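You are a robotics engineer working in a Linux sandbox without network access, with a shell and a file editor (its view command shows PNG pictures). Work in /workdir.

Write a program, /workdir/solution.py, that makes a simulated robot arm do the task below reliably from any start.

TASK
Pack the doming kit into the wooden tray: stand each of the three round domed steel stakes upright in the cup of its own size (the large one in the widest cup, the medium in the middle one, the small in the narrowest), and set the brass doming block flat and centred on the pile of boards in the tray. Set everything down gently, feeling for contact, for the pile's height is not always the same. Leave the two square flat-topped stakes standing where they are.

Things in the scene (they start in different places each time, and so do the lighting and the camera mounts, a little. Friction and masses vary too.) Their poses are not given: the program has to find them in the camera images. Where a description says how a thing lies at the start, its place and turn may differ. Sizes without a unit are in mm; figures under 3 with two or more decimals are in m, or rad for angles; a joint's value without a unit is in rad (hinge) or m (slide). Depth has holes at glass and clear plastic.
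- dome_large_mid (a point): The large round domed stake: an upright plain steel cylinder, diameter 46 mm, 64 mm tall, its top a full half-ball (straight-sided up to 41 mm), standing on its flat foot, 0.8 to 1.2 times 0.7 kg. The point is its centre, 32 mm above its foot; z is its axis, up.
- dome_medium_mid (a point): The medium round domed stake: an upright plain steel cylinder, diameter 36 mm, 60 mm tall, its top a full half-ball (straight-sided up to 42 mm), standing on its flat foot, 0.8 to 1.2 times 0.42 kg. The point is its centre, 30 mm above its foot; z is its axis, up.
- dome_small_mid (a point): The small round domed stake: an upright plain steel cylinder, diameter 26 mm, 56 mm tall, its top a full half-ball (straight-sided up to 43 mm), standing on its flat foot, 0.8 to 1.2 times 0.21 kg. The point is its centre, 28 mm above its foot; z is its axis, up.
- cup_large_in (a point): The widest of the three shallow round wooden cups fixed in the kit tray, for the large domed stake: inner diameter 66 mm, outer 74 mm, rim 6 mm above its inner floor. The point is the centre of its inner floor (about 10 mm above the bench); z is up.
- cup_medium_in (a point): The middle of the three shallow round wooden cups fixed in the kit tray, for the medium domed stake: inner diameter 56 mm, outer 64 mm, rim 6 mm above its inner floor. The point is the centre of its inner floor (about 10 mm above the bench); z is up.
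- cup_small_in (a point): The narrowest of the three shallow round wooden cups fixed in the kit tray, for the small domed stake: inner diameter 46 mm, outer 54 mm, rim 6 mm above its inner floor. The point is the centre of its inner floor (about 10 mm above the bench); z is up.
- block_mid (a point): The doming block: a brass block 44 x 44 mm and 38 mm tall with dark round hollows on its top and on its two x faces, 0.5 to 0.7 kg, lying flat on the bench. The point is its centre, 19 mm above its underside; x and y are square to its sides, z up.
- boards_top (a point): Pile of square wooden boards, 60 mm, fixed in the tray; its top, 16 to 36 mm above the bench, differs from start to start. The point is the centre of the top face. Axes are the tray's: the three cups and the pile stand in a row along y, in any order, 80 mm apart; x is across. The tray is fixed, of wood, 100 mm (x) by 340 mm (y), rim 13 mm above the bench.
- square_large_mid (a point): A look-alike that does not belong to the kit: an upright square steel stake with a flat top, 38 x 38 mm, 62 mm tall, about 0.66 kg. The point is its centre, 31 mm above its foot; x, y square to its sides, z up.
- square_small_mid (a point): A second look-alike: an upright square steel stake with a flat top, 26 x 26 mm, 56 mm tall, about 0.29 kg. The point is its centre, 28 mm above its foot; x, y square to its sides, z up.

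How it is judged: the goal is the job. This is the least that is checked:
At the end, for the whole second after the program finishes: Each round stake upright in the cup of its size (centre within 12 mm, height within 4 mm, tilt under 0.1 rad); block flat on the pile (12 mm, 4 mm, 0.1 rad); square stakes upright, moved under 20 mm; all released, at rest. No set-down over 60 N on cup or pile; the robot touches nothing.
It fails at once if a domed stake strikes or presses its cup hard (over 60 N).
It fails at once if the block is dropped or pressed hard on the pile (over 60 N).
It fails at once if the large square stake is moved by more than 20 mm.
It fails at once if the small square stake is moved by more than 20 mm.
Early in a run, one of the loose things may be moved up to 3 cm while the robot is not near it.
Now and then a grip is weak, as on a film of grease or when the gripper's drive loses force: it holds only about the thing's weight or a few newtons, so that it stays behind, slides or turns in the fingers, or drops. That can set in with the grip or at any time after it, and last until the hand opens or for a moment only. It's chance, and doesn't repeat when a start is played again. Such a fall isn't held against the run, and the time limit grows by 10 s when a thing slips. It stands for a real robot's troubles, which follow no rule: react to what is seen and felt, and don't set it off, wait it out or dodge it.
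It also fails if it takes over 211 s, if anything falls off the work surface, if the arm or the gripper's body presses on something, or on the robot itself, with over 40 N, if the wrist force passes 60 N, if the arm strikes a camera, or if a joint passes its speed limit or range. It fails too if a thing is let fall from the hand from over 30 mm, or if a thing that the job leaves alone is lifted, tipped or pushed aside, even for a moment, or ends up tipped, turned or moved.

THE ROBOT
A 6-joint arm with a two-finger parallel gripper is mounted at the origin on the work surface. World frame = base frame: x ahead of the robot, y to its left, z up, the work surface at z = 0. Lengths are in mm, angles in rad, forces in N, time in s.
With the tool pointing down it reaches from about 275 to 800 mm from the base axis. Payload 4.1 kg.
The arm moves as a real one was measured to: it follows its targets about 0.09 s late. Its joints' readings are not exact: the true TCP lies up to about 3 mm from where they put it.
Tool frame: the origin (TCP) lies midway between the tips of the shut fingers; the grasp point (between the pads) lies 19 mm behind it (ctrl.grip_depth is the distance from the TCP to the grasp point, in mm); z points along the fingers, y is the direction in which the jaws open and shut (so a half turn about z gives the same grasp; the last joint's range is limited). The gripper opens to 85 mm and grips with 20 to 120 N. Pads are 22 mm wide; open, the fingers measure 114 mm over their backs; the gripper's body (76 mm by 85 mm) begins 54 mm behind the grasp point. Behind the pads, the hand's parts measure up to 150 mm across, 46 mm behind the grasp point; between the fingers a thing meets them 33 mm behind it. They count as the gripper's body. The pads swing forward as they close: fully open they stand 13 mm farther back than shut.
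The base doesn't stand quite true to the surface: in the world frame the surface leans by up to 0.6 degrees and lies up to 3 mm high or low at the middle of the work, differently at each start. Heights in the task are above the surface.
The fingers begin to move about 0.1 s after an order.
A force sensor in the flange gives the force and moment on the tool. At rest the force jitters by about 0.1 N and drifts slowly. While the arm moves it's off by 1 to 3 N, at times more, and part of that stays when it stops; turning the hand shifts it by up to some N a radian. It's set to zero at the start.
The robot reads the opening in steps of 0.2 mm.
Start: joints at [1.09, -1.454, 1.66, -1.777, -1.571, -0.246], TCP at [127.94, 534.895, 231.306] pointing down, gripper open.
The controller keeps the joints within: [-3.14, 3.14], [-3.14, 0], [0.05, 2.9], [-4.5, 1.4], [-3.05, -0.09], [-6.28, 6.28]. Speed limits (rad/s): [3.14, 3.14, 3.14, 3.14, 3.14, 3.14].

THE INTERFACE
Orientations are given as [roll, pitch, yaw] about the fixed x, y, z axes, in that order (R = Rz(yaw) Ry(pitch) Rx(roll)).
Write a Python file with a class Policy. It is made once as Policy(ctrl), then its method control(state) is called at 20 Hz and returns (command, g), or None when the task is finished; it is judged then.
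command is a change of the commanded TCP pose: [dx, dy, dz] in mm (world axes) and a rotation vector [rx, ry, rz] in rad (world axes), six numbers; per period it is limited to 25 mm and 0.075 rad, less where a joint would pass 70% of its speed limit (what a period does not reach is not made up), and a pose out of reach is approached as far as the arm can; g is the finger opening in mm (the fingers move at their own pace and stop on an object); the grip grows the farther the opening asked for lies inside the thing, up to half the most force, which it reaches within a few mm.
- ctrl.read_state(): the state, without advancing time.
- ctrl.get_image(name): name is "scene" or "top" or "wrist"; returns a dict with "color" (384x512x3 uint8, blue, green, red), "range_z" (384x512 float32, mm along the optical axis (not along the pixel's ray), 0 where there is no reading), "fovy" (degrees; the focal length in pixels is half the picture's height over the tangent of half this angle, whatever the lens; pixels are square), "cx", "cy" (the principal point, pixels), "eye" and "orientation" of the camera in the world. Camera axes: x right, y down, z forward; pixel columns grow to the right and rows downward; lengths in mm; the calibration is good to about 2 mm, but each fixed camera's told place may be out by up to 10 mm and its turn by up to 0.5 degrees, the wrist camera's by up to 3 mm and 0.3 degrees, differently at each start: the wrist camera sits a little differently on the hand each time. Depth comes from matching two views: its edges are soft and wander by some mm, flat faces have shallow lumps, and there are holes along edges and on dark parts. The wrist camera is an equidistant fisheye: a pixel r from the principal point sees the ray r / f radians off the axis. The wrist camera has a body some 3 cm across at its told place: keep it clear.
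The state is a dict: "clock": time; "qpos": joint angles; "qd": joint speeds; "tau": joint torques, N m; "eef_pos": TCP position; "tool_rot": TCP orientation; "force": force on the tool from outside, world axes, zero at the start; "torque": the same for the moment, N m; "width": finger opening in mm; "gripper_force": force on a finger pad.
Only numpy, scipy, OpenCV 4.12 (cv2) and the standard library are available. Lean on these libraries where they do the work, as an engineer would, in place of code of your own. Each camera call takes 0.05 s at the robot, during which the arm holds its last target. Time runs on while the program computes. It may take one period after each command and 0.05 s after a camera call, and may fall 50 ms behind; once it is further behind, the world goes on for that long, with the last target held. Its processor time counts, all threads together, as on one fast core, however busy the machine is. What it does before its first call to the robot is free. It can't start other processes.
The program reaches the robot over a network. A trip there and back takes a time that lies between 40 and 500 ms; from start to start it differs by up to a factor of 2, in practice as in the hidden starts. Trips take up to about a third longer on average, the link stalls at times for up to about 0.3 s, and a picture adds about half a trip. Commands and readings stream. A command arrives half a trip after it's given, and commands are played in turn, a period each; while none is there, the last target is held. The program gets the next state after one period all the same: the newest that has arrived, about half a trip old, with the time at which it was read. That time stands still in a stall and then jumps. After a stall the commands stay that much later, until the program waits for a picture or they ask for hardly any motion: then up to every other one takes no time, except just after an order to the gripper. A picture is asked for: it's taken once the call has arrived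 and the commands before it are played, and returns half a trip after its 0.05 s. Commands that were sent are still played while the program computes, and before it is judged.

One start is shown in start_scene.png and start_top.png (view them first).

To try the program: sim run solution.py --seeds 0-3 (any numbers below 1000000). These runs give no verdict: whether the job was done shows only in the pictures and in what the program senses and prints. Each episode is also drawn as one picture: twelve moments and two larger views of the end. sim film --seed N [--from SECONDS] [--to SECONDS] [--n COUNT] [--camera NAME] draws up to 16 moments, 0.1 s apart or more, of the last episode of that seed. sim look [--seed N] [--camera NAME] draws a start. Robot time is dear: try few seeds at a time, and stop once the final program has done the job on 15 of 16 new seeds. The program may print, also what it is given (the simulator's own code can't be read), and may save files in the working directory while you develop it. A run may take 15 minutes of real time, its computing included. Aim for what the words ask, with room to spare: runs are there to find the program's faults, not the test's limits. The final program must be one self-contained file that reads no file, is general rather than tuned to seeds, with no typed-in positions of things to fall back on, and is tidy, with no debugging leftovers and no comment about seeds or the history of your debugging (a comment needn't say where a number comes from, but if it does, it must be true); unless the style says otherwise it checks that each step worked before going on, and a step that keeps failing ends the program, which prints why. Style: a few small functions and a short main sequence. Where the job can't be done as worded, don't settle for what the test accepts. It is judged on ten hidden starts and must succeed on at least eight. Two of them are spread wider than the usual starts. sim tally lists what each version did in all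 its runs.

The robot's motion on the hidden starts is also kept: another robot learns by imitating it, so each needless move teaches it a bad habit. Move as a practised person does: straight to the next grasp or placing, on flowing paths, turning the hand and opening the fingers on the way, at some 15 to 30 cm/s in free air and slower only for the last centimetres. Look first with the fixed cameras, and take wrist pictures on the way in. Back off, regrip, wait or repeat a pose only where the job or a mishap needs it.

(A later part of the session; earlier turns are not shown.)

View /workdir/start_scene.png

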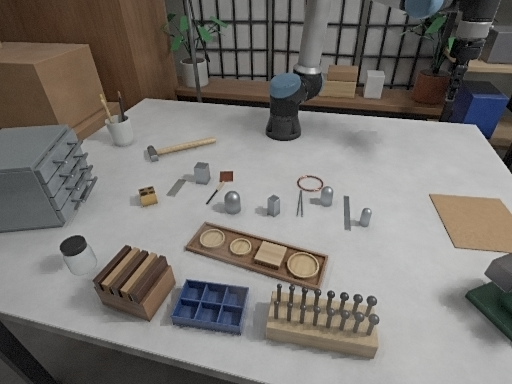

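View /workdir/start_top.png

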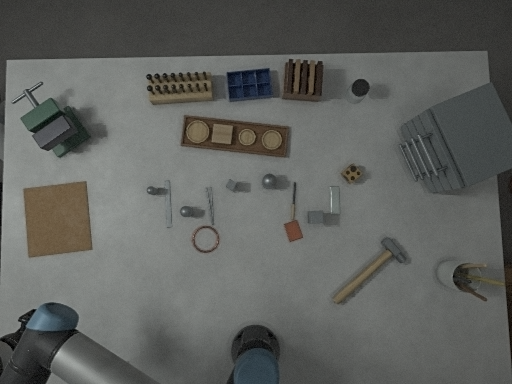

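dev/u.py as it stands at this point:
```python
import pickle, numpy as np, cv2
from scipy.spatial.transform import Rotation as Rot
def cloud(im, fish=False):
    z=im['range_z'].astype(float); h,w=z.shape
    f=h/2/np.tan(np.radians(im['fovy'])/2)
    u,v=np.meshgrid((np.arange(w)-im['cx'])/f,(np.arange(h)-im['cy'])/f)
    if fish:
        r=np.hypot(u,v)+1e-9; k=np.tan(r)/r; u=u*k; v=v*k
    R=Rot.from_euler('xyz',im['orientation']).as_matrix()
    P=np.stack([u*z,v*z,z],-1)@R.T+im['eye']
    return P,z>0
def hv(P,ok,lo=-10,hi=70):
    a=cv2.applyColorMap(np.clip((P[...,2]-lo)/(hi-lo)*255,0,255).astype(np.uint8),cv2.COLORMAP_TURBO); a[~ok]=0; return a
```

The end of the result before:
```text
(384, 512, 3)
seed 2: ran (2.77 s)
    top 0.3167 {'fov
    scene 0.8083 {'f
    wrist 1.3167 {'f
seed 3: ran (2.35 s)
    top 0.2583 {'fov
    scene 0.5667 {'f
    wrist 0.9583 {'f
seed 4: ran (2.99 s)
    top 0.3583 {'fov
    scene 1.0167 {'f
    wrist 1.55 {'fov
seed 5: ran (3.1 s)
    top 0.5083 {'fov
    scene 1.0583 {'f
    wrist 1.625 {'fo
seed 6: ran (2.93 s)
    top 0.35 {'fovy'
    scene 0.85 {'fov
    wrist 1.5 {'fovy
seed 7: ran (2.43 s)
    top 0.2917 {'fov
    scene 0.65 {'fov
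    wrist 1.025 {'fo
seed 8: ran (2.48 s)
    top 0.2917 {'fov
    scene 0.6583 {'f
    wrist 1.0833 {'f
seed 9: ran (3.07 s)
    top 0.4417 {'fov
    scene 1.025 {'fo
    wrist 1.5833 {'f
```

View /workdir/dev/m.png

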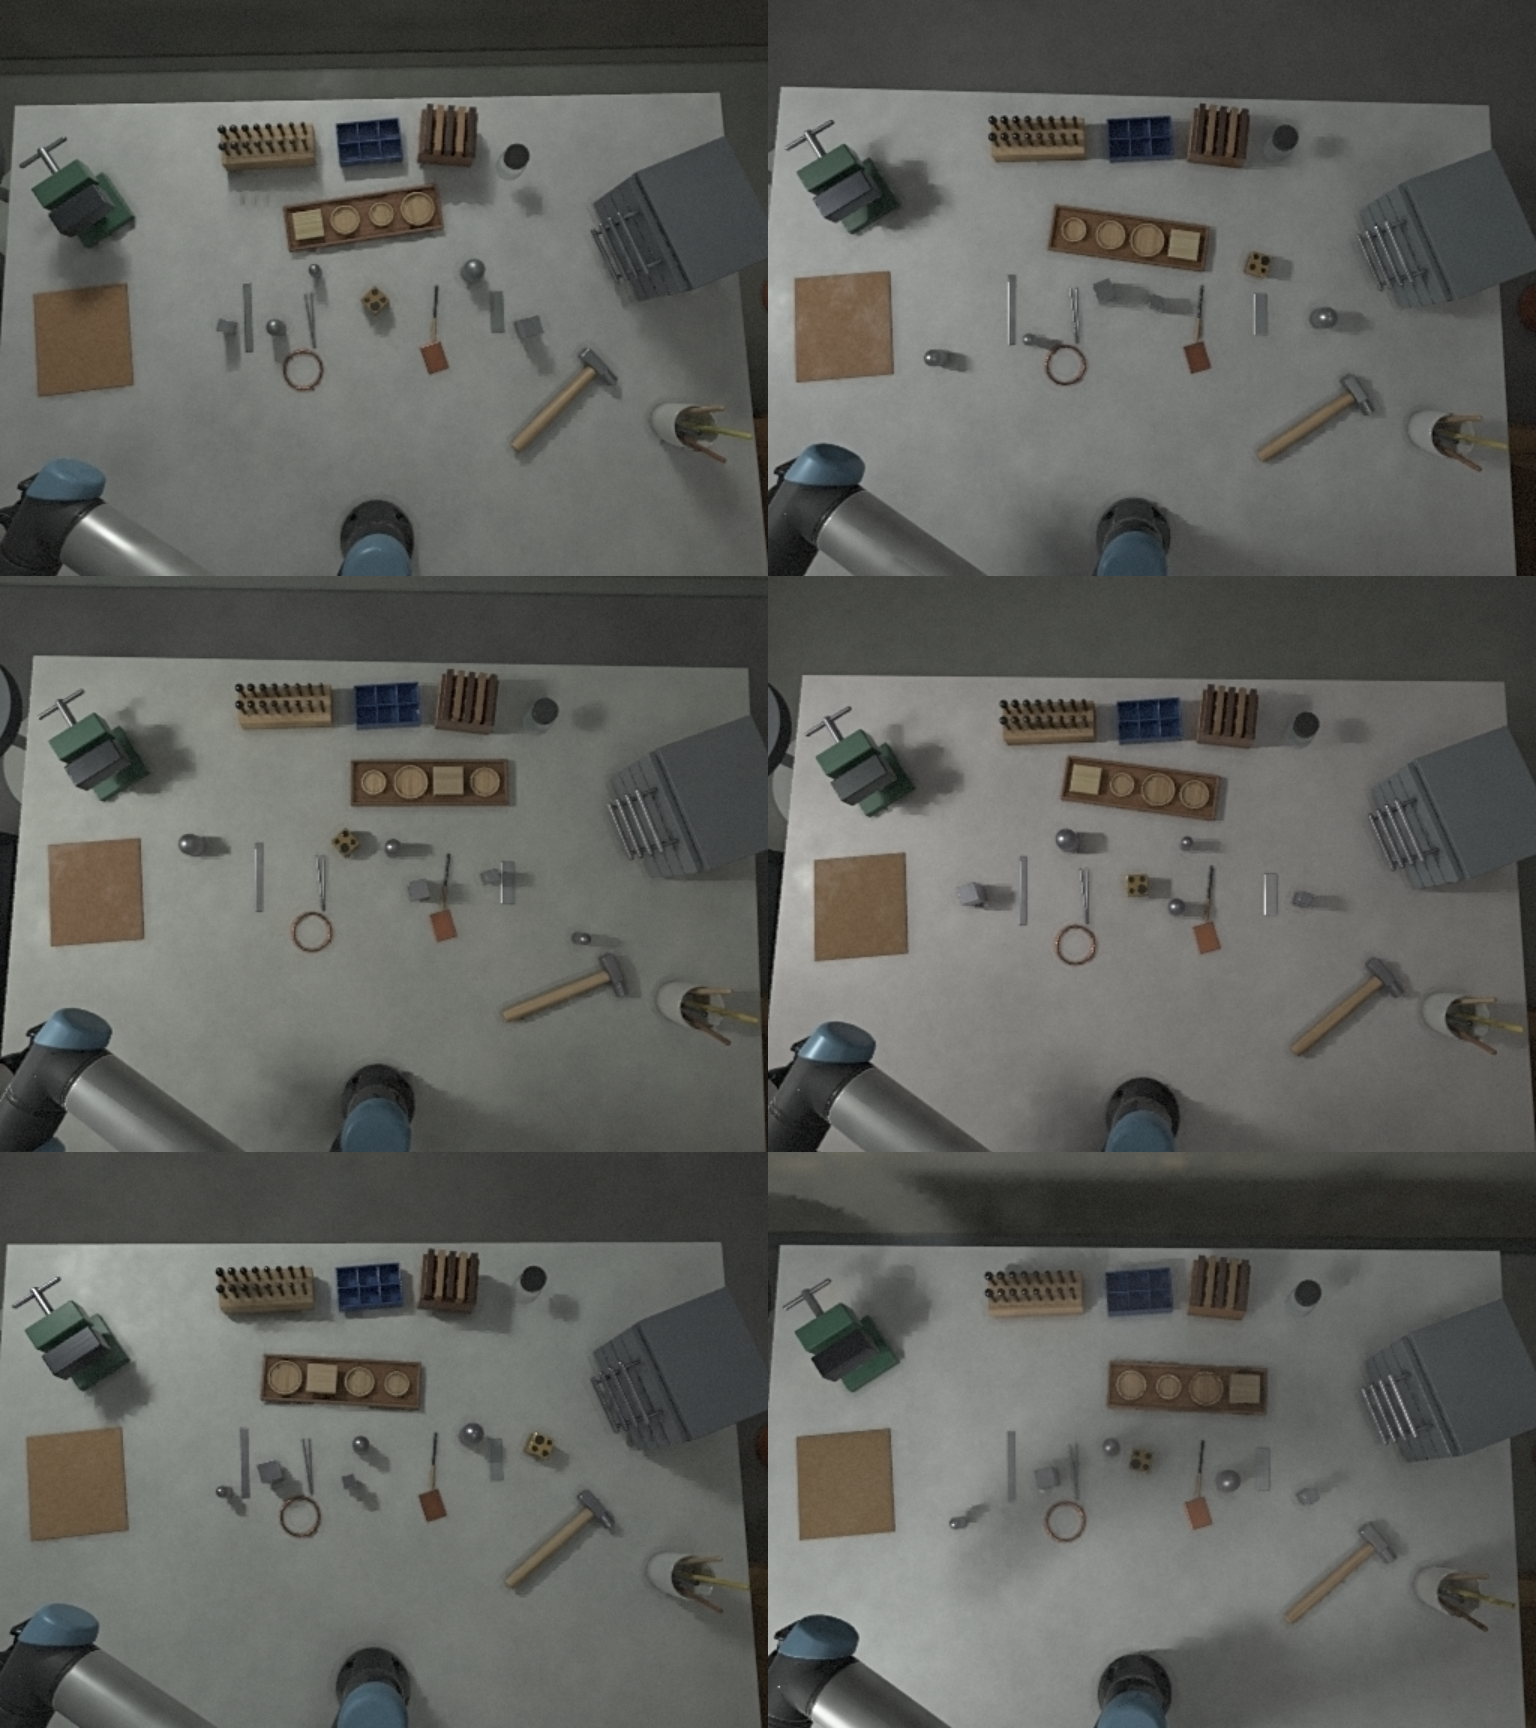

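```bash
cd /workdir/dev; ls; cat >> u.py <<'E'
def level(P,ok):
    m=ok&(P[...,0]>200)&(P[...,0]<800)&(abs(P[...,1])<500)&(abs(P[...,2])<30)
    Q=P[m][::7]; A=np.c_[Q[:,:2],np.ones(len(Q))]; c=np.array([0,0,np.median(Q[:,2])])
    for t in (12,8,5,4):
        k=abs(A@c-Q[:,2])<t; c=np.linalg.lstsq(A[k],Q[k,2],rcond=None)[0]
    P=P.copy(); P[...,2]-=P[...,0]*c[0]+P[...,1]*c[1]+c[2]; return P,c
def proj(im,X):
    R=Rot.from_euler('xyz',im['orientation']).as_matrix(); q=(np.array(X)-im['eye'])@R
    f=192/np.tan(np.radians(im['fovy'])/2); return im['cx']+f*q[0]/q[2], im['cy']+f*q[1]/q[2]
E
cat > v2.py <<'E'
from u import *
import glob
rows=[]
for fn in sorted(glob.glob('cap_*.pkl')):
    d=pickle.load(open(fn,'rb'))
    P,ok=cloud(d['top']); P,c=level(P,ok); S,so=cloud(d['scene']); S,cs=level(S,so)
    print(fn,c.round(4),cs.round(4))
    m=(ok&(P[...,2]>25)).astype(np.uint8)
    n,lab,st,_=cv2.connectedComponentsWithStats(m)
    t=[]
    for i in range(1,n):
        Q=P[lab==i]
        if not 25<len(Q)<600: continue
        h=np.percentile(Q[:,2],90); x,y=Q[:,:2].mean(0)
        if h>80 or h<25 or x>700 or x<150 or abs(y)>600: continue
        col=np.median(d['top']['color'][lab==i],0)
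        print('  ',round(x),round(y),'h',round(h,1),'n',len(Q),col)
        if h<34 or len(t)>=7: continue
        cr=[]
        for im,C,o in((d['top'],P,ok),(d['scene'],S,so)):
            u,v=map(int,proj(im,[x,y,h*.6]))
            cr+= [np.clip(im['color'][v-17:v+17,u-17:u+17]*(1.6 if im is d['top'] else 1),0,255).astype(np.uint8),hv(C,o)[v-17:v+17,u-17:u+17]]
        t.append(np.vstack([np.hstack(cr[:2]),np.hstack(cr[2:])]))
    while len(t)<7:t.append(np.zeros((68,68,3),np.uint8))
    rows.append(np.hstack(t))
cv2.imwrite('m.png',cv2.resize(np.vstack(rows[:6]),None,fx=4,fy=4,interpolation=cv2.INTER_NEAREST))
E
python3 v2.py
```

View /workdir/dev/m.png

```text
cap.py
cap_0.pkl
cap_1.pkl
cap_2.pkl
cap_3.pkl
cap_4.pkl
cap_5.pkl
cap_6.pkl
cap_7.pkl
cap_8.pkl
cap_9.pkl
m.png
scene.png
top.png
u.py
v.py
wrist.png
cap_0.pkl [-0.01    0.0068  4.6812] [-7.1000e-03  3.9000e-03 -4.2255e+00]
   540 -198 h 62.5 n 186 [76. 78. 74.]
   544 130 h 54.4 n 62 [70. 72. 69.]
   479 8 h 40.2 n 161 [60. 75. 83.]
   419 -309 h 63.5 n 192 [81.  81.5 78. ]
   432 318 h 55.1 n 77 [86. 88. 84.]
   428 213 h 57.2 n 114 [69.  70.5 67.5]
   329 -437 h 28.7 n 119 [77. 80. 78.]
cap_1.pkl [-1.8000e-03  7.1000e-03  9.5966e+00] [-6.40000e-03  1.14000e-02  1.48996e+01]
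   601 298 h 39.4 n 193 [ 71.  93. 102.]
   570 -83 h 62.9 n 174 [73.  75.5 74. ]
   528 325 h 54.5 n 67 [83. 87. 84.]
   501 64 h 62.8 n 159 [92. 93. 91.]
   451 -333 h 56.4 n 89 [101. 103. 100.]
   380 -214 h 57.3 n 129 [71. 76. 74.]
   289 -469 h 28.8 n 51 [77. 92. 97.]
   275 -496 h 28.4 n 40 [83.  85.  82.5]
   253 -426 h 28.7 n 33 [ 68.  85. 101.]
   224 -384 h 29.3 n 61 [61. 77. 93.]
cap_2.pkl [0.0059 0.0086 5.054 ] [ 9.0000e-04  1.5200e-02 -6.4432e+00]
   625 -107 h 29.3 n 58 [ 93.5 115.  125. ]
   573 -255 h 39.8 n 192 [57.  75.5 84. ]
   508 70 h 64.2 n 175 [77. 77. 76.]
   487 -39 h 56.6 n 72 [74. 74. 72.]
   460 -390 h 63.6 n 185 [74. 74. 72.]
   407 222 h 53.7 n 63 [78. 79. 77.]
   366 412 h 56.8 n 119 [76. 76. 74.]
   324 -450 h 28.4 n 28 [90.5 91.5 89. ]
   299 -469 h 29.6 n 54 [91. 92. 90.]
   263 -399 h 30.0 n 26 [ 75.  94. 109.]
   221 -330 h 29.6 n 93 [ 79. 100. 114.]
cap_3.pkl [ 0.0086 -0.003   0.5467] [ 1.16000e-02 -4.00000e-04 -1.13819e+01]
   673 -142 h 33.1 n 298 [ 85. 106. 117.]
   537 74 h 41.8 n 170 [59.5 74.  81.5]
   522 397 h 62.1 n 170 [71. 73. 73.]
   526 -27 h 58.0 n 100 [67.  69.  68.5]
   472 -230 h 55.1 n 74 [86. 87. 86.]
   438 -79 h 63.2 n 162 [92. 92. 92.]
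   347 -419 h 53.6 n 72 [67.5 70.5 69.5]
   276 -489 h 29.6 n 113 [71. 72. 72.]
   218 -347 h 28.7 n 46 [ 84. 106. 120.]
cap_4.pkl [-1.4000e-03  9.0000e-03 -3.6817e+00] [-4.5000e-03  5.1000e-03  4.9587e+00]
   633 102 h 32.6 n 286 [ 93. 114. 126.]
   508 -207 h 63.1 n 155 [69. 68. 67.]
   492 19 h 58.0 n 101 [65. 65. 64.]
   483 -353 h 39.9 n 179 [62. 82. 90.]
   437 208 h 64.3 n 200 [81.5 79.  78.5]
   416 46 h 54.8 n 61 [71. 70. 68.]
   402 302 h 52.3 n 65 [69. 70. 69.]
   281 -381 h 29.6 n 43 [ 79.  98. 109.]
cap_5.pkl [-9.4000e-03 -4.0000e-04  5.2705e+00] [-1.13000e-02 -1.30000e-03  1.50517e+01]
   559 168 h 63.2 n 183 [72. 71. 72.]
   557 -82 h 52.8 n 48 [73.5 74.  75. ]
   467 20 h 40.1 n 186 [58. 77. 84.]
   444 366 h 63.2 n 193 [127. 125. 124.]
   440 -326 h 55.0 n 96 [82. 81. 81.]
   422 -62 h 59.8 n 107 [71. 70. 71.]
   258 -462 h 28.1 n 43 [ 71.  88. 102.]
   201 -390 h 28.9 n 72 [ 72.  92. 107.]
cap_6.pkl [ 0.0107  0.0075 -3.9409] [-6.0000e-04  1.0100e-02  4.6765e+00]
   680 -54 h 30.4 n 249 [ 87. 106. 121.]
   574 276 h 57.4 n 129 [74. 77. 74.]
   567 -56 h 61.4 n 160 [63. 66. 64.]
   478 -27 h 40.4 n 194 [56.5 74.  78.5]
   501 -442 h 54.0 n 67 [69. 71. 69.]
   464 349 h 55.2 n 102 [121.  123.5 119. ]
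   446 -206 h 62.7 n 193 [79. 80. 78.]
   357 -465 h 29.2 n 131 [74. 76. 74.]
   297 -403 h 28.1 n 67 [66. 84. 98.]
   239 -336 h 27.9 n 27 [ 66.  85. 100.]
cap_7.pkl [-5.9000e-03 -5.0000e-03  9.1721e+00] [-4.700e-03  2.800e-03  3.681e+00]
   624 -229 h 34.9 n 353 [68. 81. 89.]
   498 50 h 58.5 n 94 [75.  74.5 75. ]
   471 -12 h 39.4 n 176 [53. 63. 66.]
   432 179 h 62.3 n 191 [91. 90. 90.]
   434 -192 h 64.7 n 168 [73. 73. 73.]
   400 -355 h 56.8 n 95 [93. 92. 91.]
   339 362 h 52.9 n 72 [88. 88. 87.]
   313 -498 h 29.9 n 91 [87. 87. 87.]
   169 -335 h 28.2 n 32 [ 80.5  98.  112. ]
cap_8.pkl [-3.8000e-03 -1.4000e-03  6.1096e+00] [ 1.0000e-04 -6.9000e-03 -6.4364e+00]
   623 97 h 30.6 n 261 [ 84. 105. 115.]
   516 -95 h 51.8 n 59 [83. 84. 81.]
   472 211 h 62.8 n 178 [110. 110. 105.]
   473 61 h 62.9 n 163 [78. 80. 77.]
   457 -72 h 54.4 n 69 [94. 96. 92.]
   402 307 h 58.4 n 119 [77. 80. 76.]
   391 -359 h 40.3 n 215 [55. 73. 77.]
   302 -457 h 28.7 n 45 [87. 88. 85.]
   222 -388 h 28.3 n 34 [62.5 78.5 90.5]
cap_9.pkl [-0.0053 -0.0043  2.8847] [-0.0043  0.0028 -1.3112]
   525 -48 h 62.8 n 170 [67. 71. 69.]
   534 203 h 55.5 n 57 [73. 78. 76.]
   517 -309 h 55.0 n 87 [85. 88. 85.]
   461 189 h 62.8 n 182 [103. 106. 102.]
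   453 65 h 41.2 n 156 [54.  68.5 76.5]
   372 -470 h 29.6 n 76 [81. 83. 81.]
   368 -280 h 59.3 n 106 [70.5 75.  73. ]
   300 -399 h 28.4 n 35 [ 76.  96. 113.]
   236 -339 h 30.1 n 85 [ 79.  99. 116.]
```

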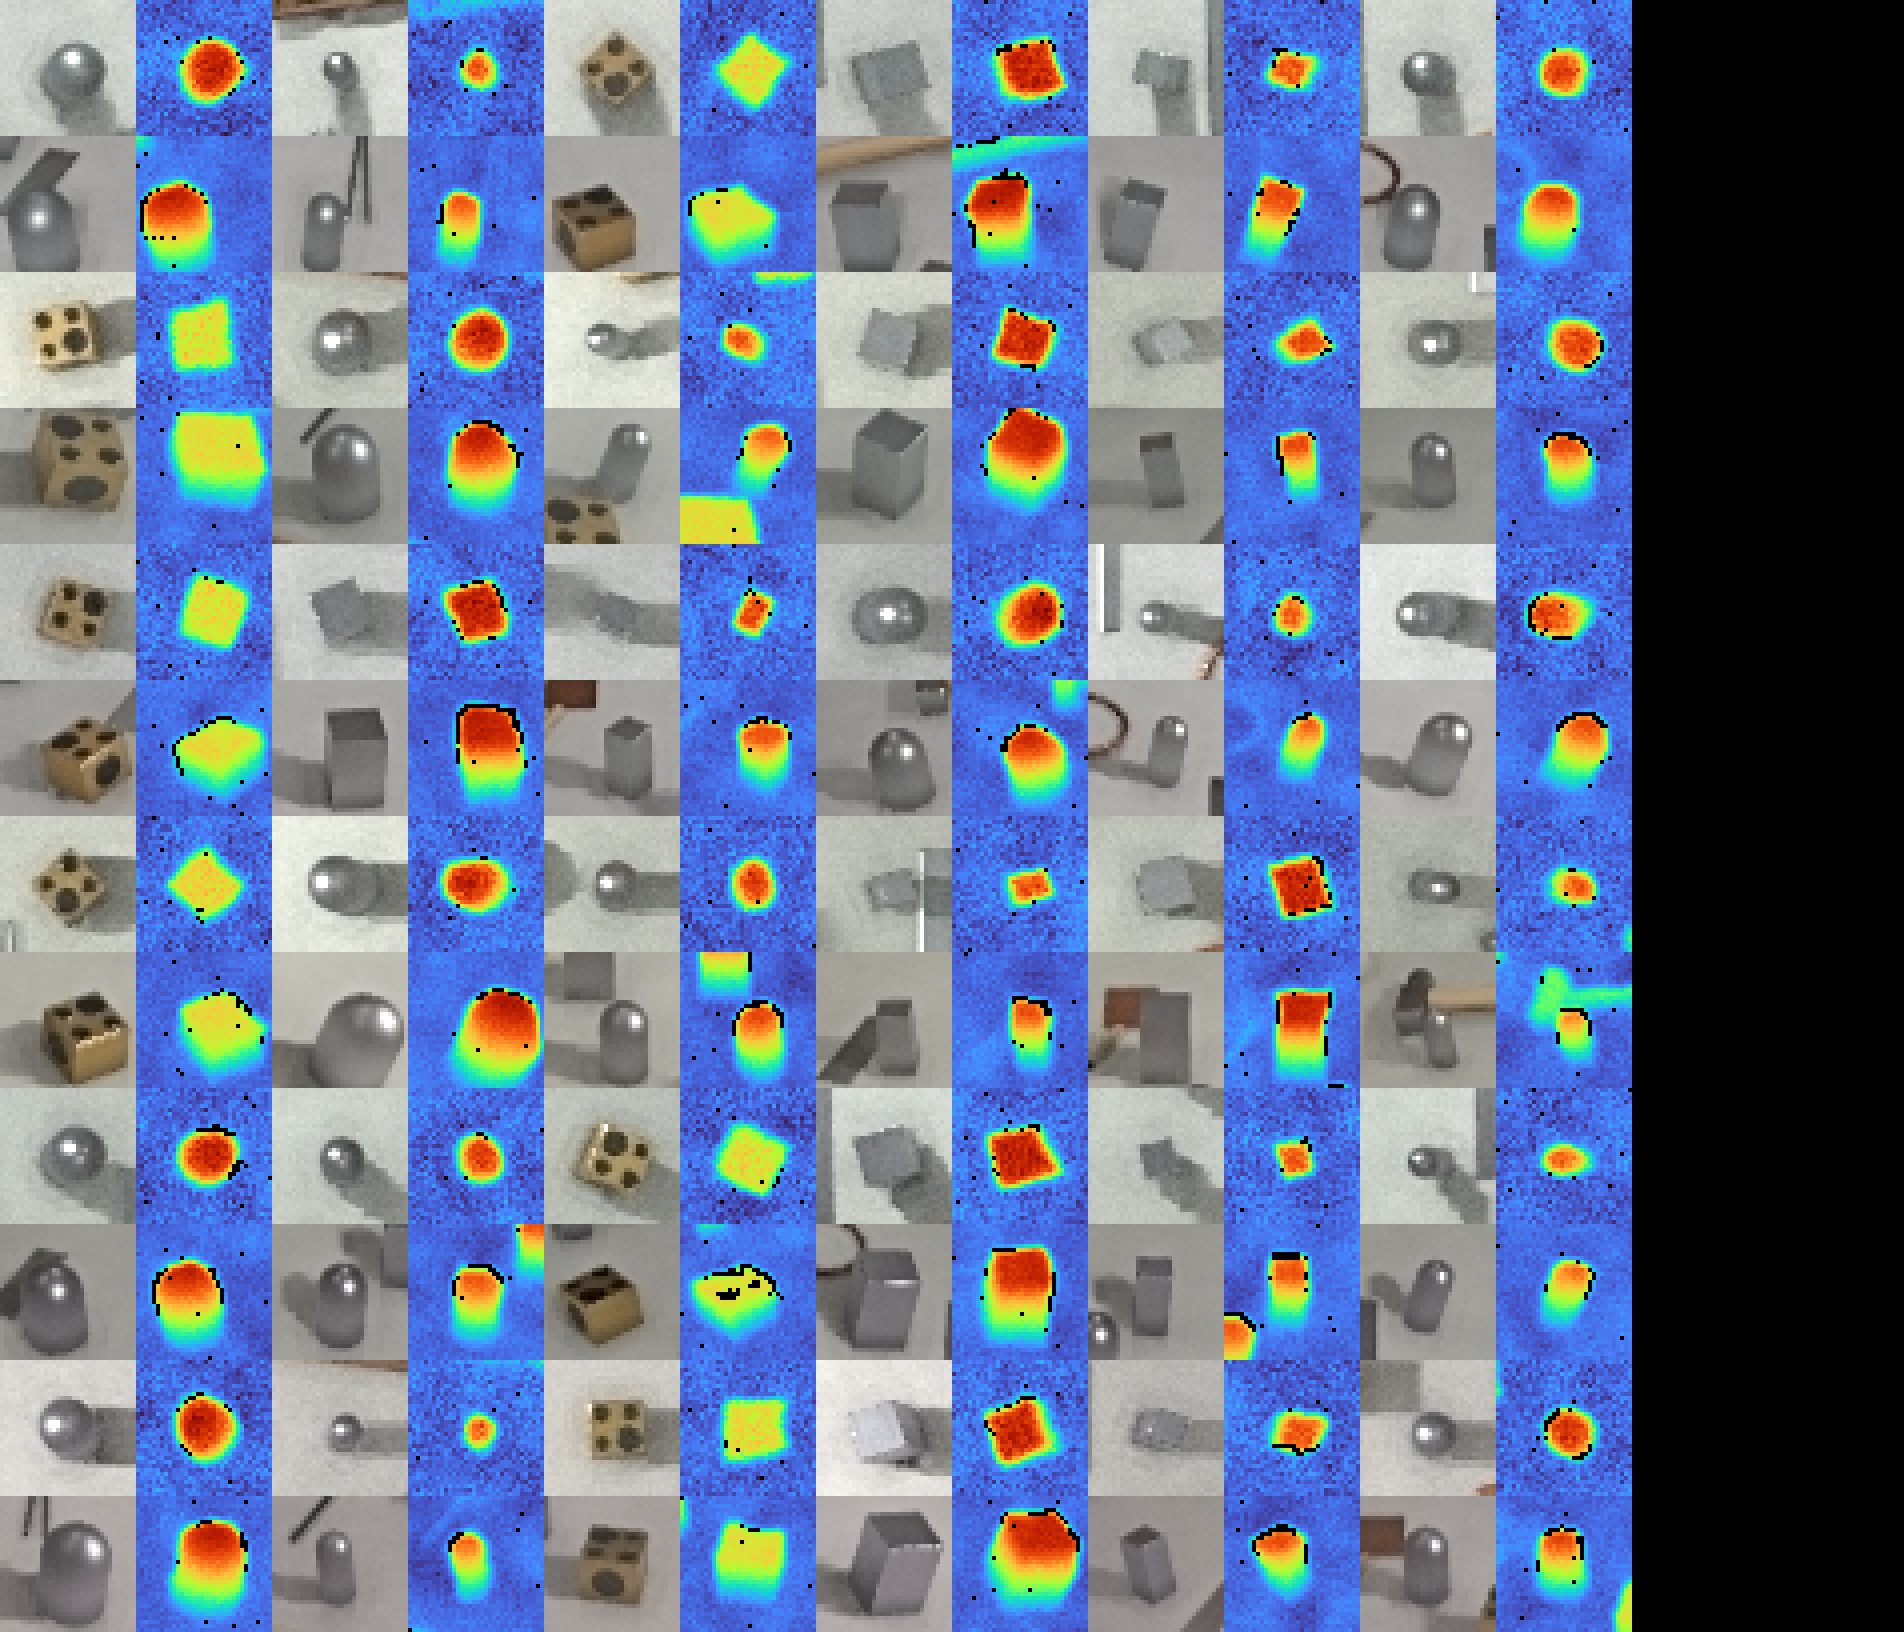

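```bash
cd /workdir/dev; cat > exp1.py <<'E'
import pickle, numpy as np
from scipy.spatial.transform import Rotation as Rot
DT=.05
def rot(p): return Rot.from_euler('xyz',[np.pi,p[4],p[3]])
class Policy:
    def __init__(s,c):
        s.c=c; s.gen=None; s.log=[]; s.ims=[]; s.tag=''
    def control(s,st):
        s.st=st
        if s.gen is None:
            s.pose=np.r_[st['eef_pos'],st['tool_rot'][2],0]; s.g=85; s.gen=s.main()
        p=next(s.gen,None)
        if p is None:
            pickle.dump((s.log,s.ims),open('/workdir/dev/exp1.pkl','wb')); return None
        cmd=np.r_[p[:3]-s.pose[:3],(rot(p)*rot(s.pose).inv()).as_rotvec()]
        s.pose=np.array(p); s.log.append((s.tag,s.pose,s.g,st))
        return cmd,s.g
    def move(s,*legs):
        p=s.pose; out=[]
        for q,v in legs:
            q=np.array(q,float); n=max(1,int(np.ceil(max(np.linalg.norm((q-p)[:3])/v,np.abs(q-p)[3:].max()/1.)/DT)))
            out+=[(q-p)/n]*n; p=q
        w=np.hanning(9)[1:-1]; w/=w.sum()
        d=np.stack([np.convolve(c,w) for c in np.array(out).T],1)
        for q in s.pose+np.cumsum(d,0): yield q
    def wait(s,n):
        for _ in range(n): yield s.pose
    def pic(s,n='wrist'):
        im=s.c.get_image(n); s.ims.append((n,im,s.pose,s.c.read_state()))
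    def main(s):
        s.pic('top'); Y=np.pi/2
        for x,y in ((428,213),(432,318),(479,8),(419,-309),(540,-198),(544,130)):
            yield from s.move(([x,y,125,Y,0],250)); s.pic()
        yield from s.move(([670,40,125,Y,0],250)); s.pic()
        yield from s.move(([428,213,125,Y,0],250)); s.pic(); yield from s.wait(8); s.pic()
E
cd ..; sim run dev/exp1.py --seeds 1; cd dev; cat > v3.py <<'E'
from u import *
import sys
log,ims=pickle.load(open(sys.argv[1],'rb'))
t=[]
for n,im,pose,st in ims:
    if n!='wrist': continue
    P,ok=cloud(im,True); Q=P[ok&(abs(P[...,2])<15)]
    print(pose.round(1),(st['eef_pos']-pose[:3]).round(2),(im['eye']-pose[:3]).round(2),np.median(Q[:,2]),st['force'].round(1),st['clock'])
    t.append(np.hstack([im['color'],hv(P,ok)]))
cv2.imwrite('m.png',np.vstack([np.hstack(t[i:i+2]) for i in range(0,8,2)]))
E
python3 v3.py exp1.pkl
```

View /workdir/dev/m.png

```text
seed 1: ran (17.11 s)
  peaks (forces smoothed over 0.04 s; joint_speed as a share of its limit): {'wrist_N': 2.49, 'joint_speed': 0.21}
seed 1 drawn, picture: /workdir/pics/film_11_1.png
1 run
[428.  213.  125.    1.6   0. ] [ 0.02 -0.03 -0.01] [-22.88  79.46 142.99] 2.0050407569651725 [ 0.1  1.6 -0.3] 2.8833
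[432.  318.  125.    1.6   0. ] [-0.05  0.01 -0.04] [-21.72  75.75 142.57] 1.800460825560151 [0.7 0.6 0.3] 4.0333
[479.    8.  125.    1.6   0. ] [-0.01 -0.03 -0.02] [-21.8   80.02 142.48] 2.0018725830118456 [0.  1.2 0.2] 6.0333
[ 419.  -309.   125.     1.6    0. ] [-0.03 -0.03 -0.03] [-21.13  80.05 142.49] 2.17853099213238 [1.4 0.8 0.5] 8.075
[ 540.  -198.   125.     1.6    0. ] [ 0.    0.04 -0.01] [-23.2   76.5  142.54] 1.4663753099954988 [ 0.7  0.8 -0.2] 9.4917
[544.  130.  125.    1.6   0. ] [0.   0.06 0.02] [-21.69  75.71 142.54] 1.3722891982112628 [1.4 0.3 0.1] 11.575
[670.   40.  125.    1.6   0. ] [-0.02 -0.03 -0.05] [-23.31  78.97 142.41] 1.3194633340011706 [ 0.4  1.3 -0.2] 12.9333
[428.  213.  125.    1.6   0. ] [0.01 0.04 0.06] [-19.79  76.62 142.63] 1.8985029299572602 [1.  0.9 0.2] 14.85
[428.  213.  125.    1.6   0. ] [-0.01  0.   -0.01] [-21.56  77.87 142.52] 1.9811491698933423 [ 1.1  0.5 -0.1] 15.7
```

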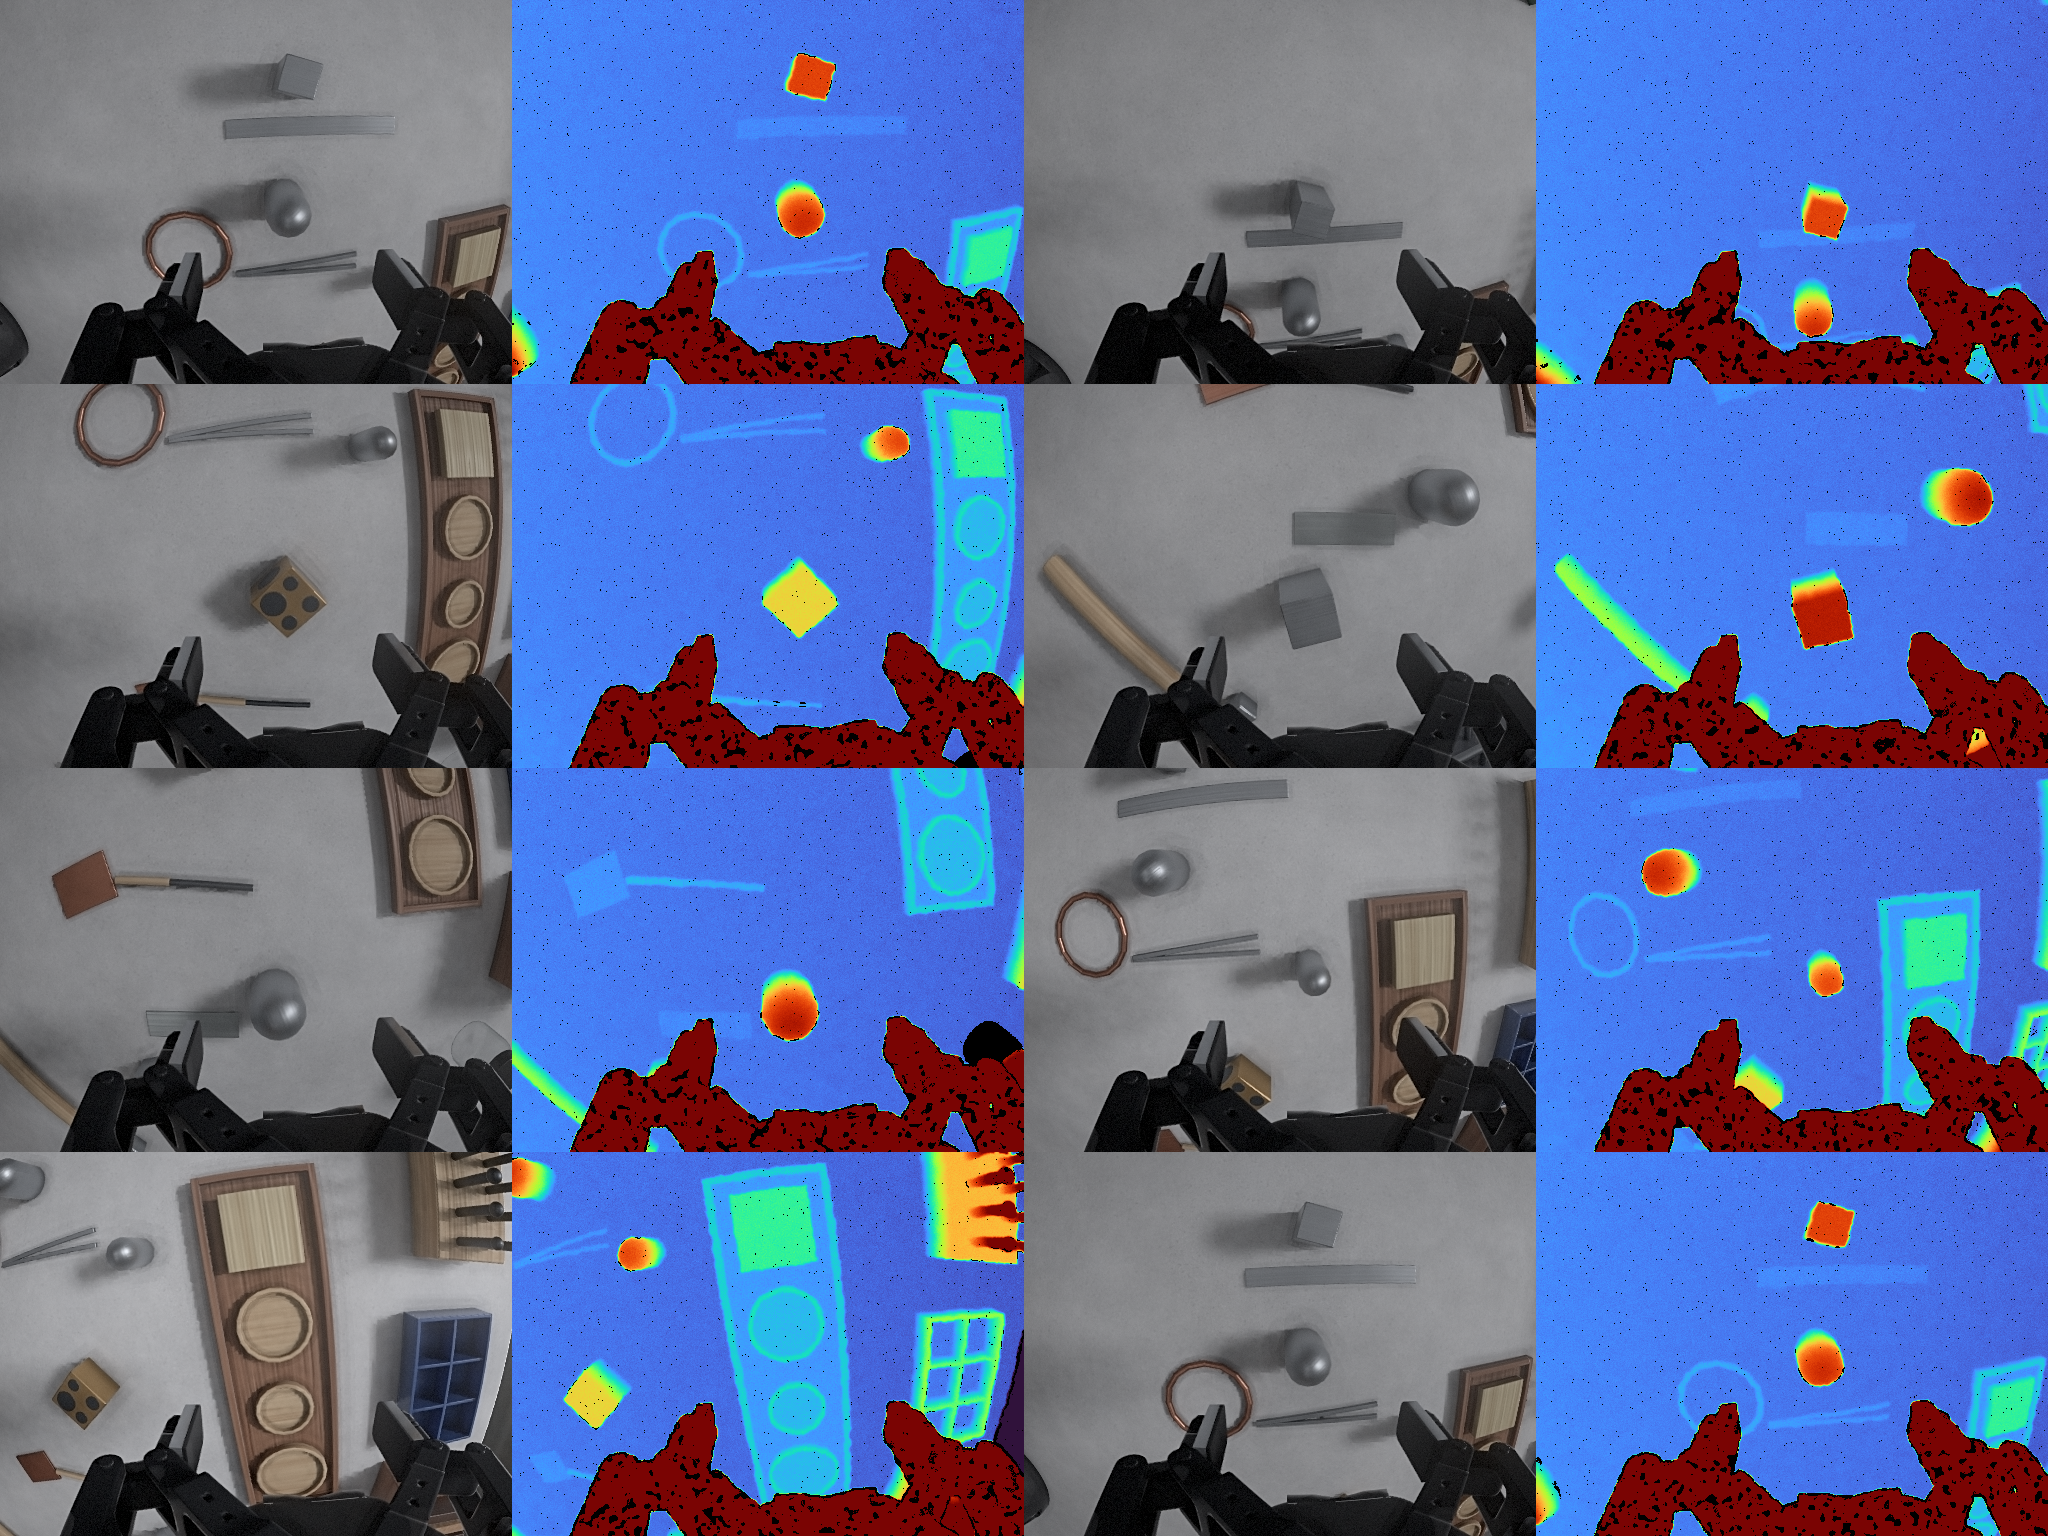

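```bash
cd /workdir/dev; cat > v4.py <<'E'
from u import *
from scipy.optimize import least_squares
log,ims=pickle.load(open('exp1.pkl','rb'))
def dome(Q,p,w,h):
    r=w/2; d=np.hypot(Q[:,0]-p[0],Q[:,1]-p[1]); return np.hypot(d,np.maximum(Q[:,2]-p[3]-(h-r),0))-r
def box(Q,p,w,h):
    c,s=np.cos(p[2]),np.sin(p[2]); x,y=Q[:,0]-p[0],Q[:,1]-p[1]
    return np.maximum(np.maximum(abs(c*x+s*y),abs(c*y-s*x))-w/2,Q[:,2]-p[3]-h)
M=dict(L=(dome,46,64),M=(dome,36,60),S=(dome,26,56),B=(box,44,38),SL=(box,38,62),SS=(box,26,56))
for n,im,pose,st in ims:
    if n!='wrist': continue
    P,ok=cloud(im,True); P,c=level(P,ok)
    Q=P[ok&(P[...,2]>20)&(P[...,2]<80)&(np.hypot(P[...,0]-pose[0],P[...,1]-pose[1])<45)]
    print(pose[:2],c.round(4),(c@[pose[0],pose[1],1]).round(2),len(Q))
    if len(Q)<100: continue
    for k,(f,w,h) in M.items():
        r=min((least_squares(lambda p:f(Q,p,w,h),[*Q[:,:2].mean(0),a,0],loss='soft_l1') for a in (0,.5,1)),key=lambda r:r.cost)
        print('    ',k,r.x.round(2),round(r.cost/len(Q),2))
im=ims[7][1];P,ok=cloud(im,True); P,c=level(P,ok)
print(P[170,200:360:2,[0,2]].T.round(1).tolist())
print(P[80,200:360:4,[0,2]].T.round(1).tolist())
E
python3 v4.py
```

```text
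[428. 213.] [-0.0079 -0.      5.0502] 1.65 1913
     L [434.98 199.61  -4.2   -4.15] 0.86
     M [ 4.3367e+02  2.0350e+02  1.0000e+00 -3.7000e-01] 0.23
     S [432.64 206.93  -2.7    4.42] 1.14
     B [433.75 193.62   0.88  18.92] 1.31
     SL [434.37 198.18   1.02  -5.05] 1.18
     SS [4.3292e+02 2.0598e+02 3.5000e-01 1.5500e+00] 1.02
[432. 318.] [-0.0086  0.      5.2357] 1.53 1761
     L [439.22 301.36  -0.    -5.66] 1.82
     M [438.36 304.38 536.11  -1.22] 1.18
     S [437.23 307.48   2.74   3.95] 1.53
     B [ 4.5120e+02  2.9419e+02 -9.0000e-02  4.1700e+01] 4.03
     SL [442.19 298.99   1.36  -6.13] 0.42
     SS [ 4.3773e+02  3.0589e+02 -2.2000e-01 -6.0000e-02] 0.38
[479.   8.] [-6.4000e-03 -2.0000e-04  4.4616e+00] 1.38 3211
     L [486.04  -6.51   1.     0.  ] 5.68
     M [485.39  -3.67   0.     0.  ] 4.43
     S [485.24  -3.19   1.     0.  ] 5.83
     B [ 4.8642e+02 -6.7600e+00  7.6000e-01  1.1000e-01] 0.22
     SL [485.87  -4.6    0.76   0.  ] 4.11
     SS [485.32  -3.41   2.34   0.  ] 4.24
[ 419. -309.] [-7.2000e-03 -2.2000e-03  4.3601e+00] 2.02 3334
     L [ 424.18 -327.45    4.64    2.98] 1.7
     M [ 423.32 -324.63    0.81    8.16] 2.34
     S [ 422.4  -321.57    0.    132.7 ] 4.1
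     B [ 423.85 -330.24    1.84   24.07] 0.23
     SL [ 4.2382e+02 -3.2719e+02  2.6000e-01  1.1000e-01] 0.18
     SS [ 4.2256e+02 -3.2245e+02  2.5000e-01  2.0790e+01] 2.83
[ 540. -198.] [-7.4000e-03 -1.5000e-03  4.6941e+00] 1.02 2598
     L [ 5.3817e+02 -2.3546e+02  1.0100e+00 -2.1000e-01] 0.13
     M [ 537.61 -231.16    5.05    3.88] 0.67
     S [ 536.77 -226.    580.99   22.49] 2.91
     B [ 538.13 -239.33   -0.69   22.77] 1.38
     SL [ 5.3761e+02 -2.3463e+02  4.3000e-01 -1.2100e+00] 1.32
     SS [ 5.3713e+02 -2.2785e+02  4.6000e-01  5.6400e+00] 1.46
[544. 130.] [-7.8000e-03  1.0000e-04  4.9743e+00] 0.77 1102
     L [556.43 110.68  -3.47  -5.96] 1.6
     M [554.41 115.28  -0.    -3.72] 0.87
     S [ 5.5260e+02  1.1946e+02 -2.0900e+00 -3.3000e-01] 0.23
     B [565.38 109.82  -1.48  15.67] 1.1
     SL [561.43 112.08   1.61  -8.35] 1.04
     SS [ 5.5444e+02  1.1764e+02 -3.0000e-02 -2.2600e+00] 0.75
[670.  40.] [-5.8000e-03 -1.9000e-03  4.2796e+00] 0.33 0
[428. 213.] [-0.0081 -0.      5.0491] 1.56 1924
     L [434.57 199.23 -14.05  -4.06] 0.88
     M [ 4.3347e+02  2.0326e+02  1.0000e+00 -3.4000e-01] 0.22
     S [4.3256e+02 2.0667e+02 3.0000e-01 4.4700e+00] 1.08
     B [ 4.4071e+02  1.9633e+02 -4.0000e-02  1.8880e+01] 1.31
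     SL [ 4.3739e+02  1.9940e+02 -6.0000e-02 -5.1200e+00] 1.17
     SS [4.3287e+02 2.0577e+02 4.1000e-01 1.4400e+00] 0.92
[428. 213.] [-7.9000e-03 -1.0000e-04  5.0357e+00] 1.63 1908
     L [434.62 199.45   0.    -4.16] 0.88
     M [ 4.3357e+02  2.0326e+02  2.4000e+00 -3.2000e-01] 0.24
     S [432.6  206.66   0.78   4.47] 1.14
     B [430.89 188.17  -0.83  39.7 ] 4.3
     SL [432.85 197.8    0.76  -5.14] 1.14
     SS [4.3295e+02 2.0572e+02 4.2000e-01 1.4000e+00] 0.97
[[601.5, -0.9], [603.3, -0.7], [605.0, -1.2], [607.0, 0.2], [608.7, -0.3], [610.5, -0.5], [613.0, 5.2], [615.6, 12.8], [617.1, 11.4], [619.0, 12.7], [620.5, 11.6], [621.6, 5.0], [623.3, 4.7], [625.1, 6.5], [626.8, 5.8], [628.5, 5.8], [630.2, 6.1], [631.9, 6.0], [633.8, 10.4], [635.7, 15.0], [637.3, 14.0], [638.8, 9.2], [640.5, 9.2], [642.1, 8.2], [643.8, 9.4], [645.5, 10.0], [647.2, 8.9], [648.9, 9.8], [650.6, 9.3], [652.2, 9.4], [653.9, 10.8], [655.6, 10.2], [657.2, 10.4], [658.9, 10.6], [660.5, 11.0], [662.3, 10.1], [664.0, 9.9], [665.6, 9.9], [667.3, 10.4], [669.0, 9.5], [670.8, 9.3], [672.3, 10.8], [674.1, 9.6], [675.7, 10.8], [677.4, 10.2], [679.3, 8.9], [681.0, 9.1], [682.6, 9.8], [684.4, 9.4], [685.9, 10.3], [687.8, 9.2], [689.6, 8.7], [691.2, 9.8], [692.6, 11.2], [693.7, 14.9], [695.3, 15.5], [697.6, 12.1], [700.7, 5.5], [702.5, 5.6], [704.1, 6.4], [705.9, 6.1], [707.6, 6.4], [709.3, 7.0], [710.0, 11.5], [711.6, 12.0], [713.4, 12.0], [717.1, 4.8], [720.4, -0.6], [722.1, 0.1], [724.2, -0.7], [725.8, 0.3], [727.7, 0.0], [729.7, -0.2], [731.5, 0.1], [733.8, -1.0], [735.5, -0.3], [737.8, -1.6], [739.6, -1.1], [741.7, -1.4], [743.2, -0.2]]
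[[605.7, 13.2], [608.7, 11.2], [611.3, 6.9], [614.4, 5.2], [617.8, 6.4], [621.1, 6.6], [625.6, 20.6], [628.6, 19.7], [631.7, 19.8], [634.8, 20.2], [637.8, 20.1], [640.9, 19.1], [644.0, 20.9], [647.0, 20.3], [650.1, 21.0], [653.2, 20.0], [656.2, 20.4], [659.4, 19.4], [662.4, 19.8], [665.5, 19.4], [668.5, 20.6], [671.7, 19.5], [674.9, 19.2], [677.8, 20.5], [681.1, 19.4], [684.5, 17.8], [689.6, 6.0], [692.7, 7.5], [696.4, 5.8], [699.0, 9.2], [701.4, 13.6], [707.5, 1.7], [711.4, -0.2], [715.0, -0.4], [718.5, -0.1], [722.1, -0.2], [726.1, -1.6], [729.1, 0.6], [733.0, -0.4], [646.7, 267.1]]
```

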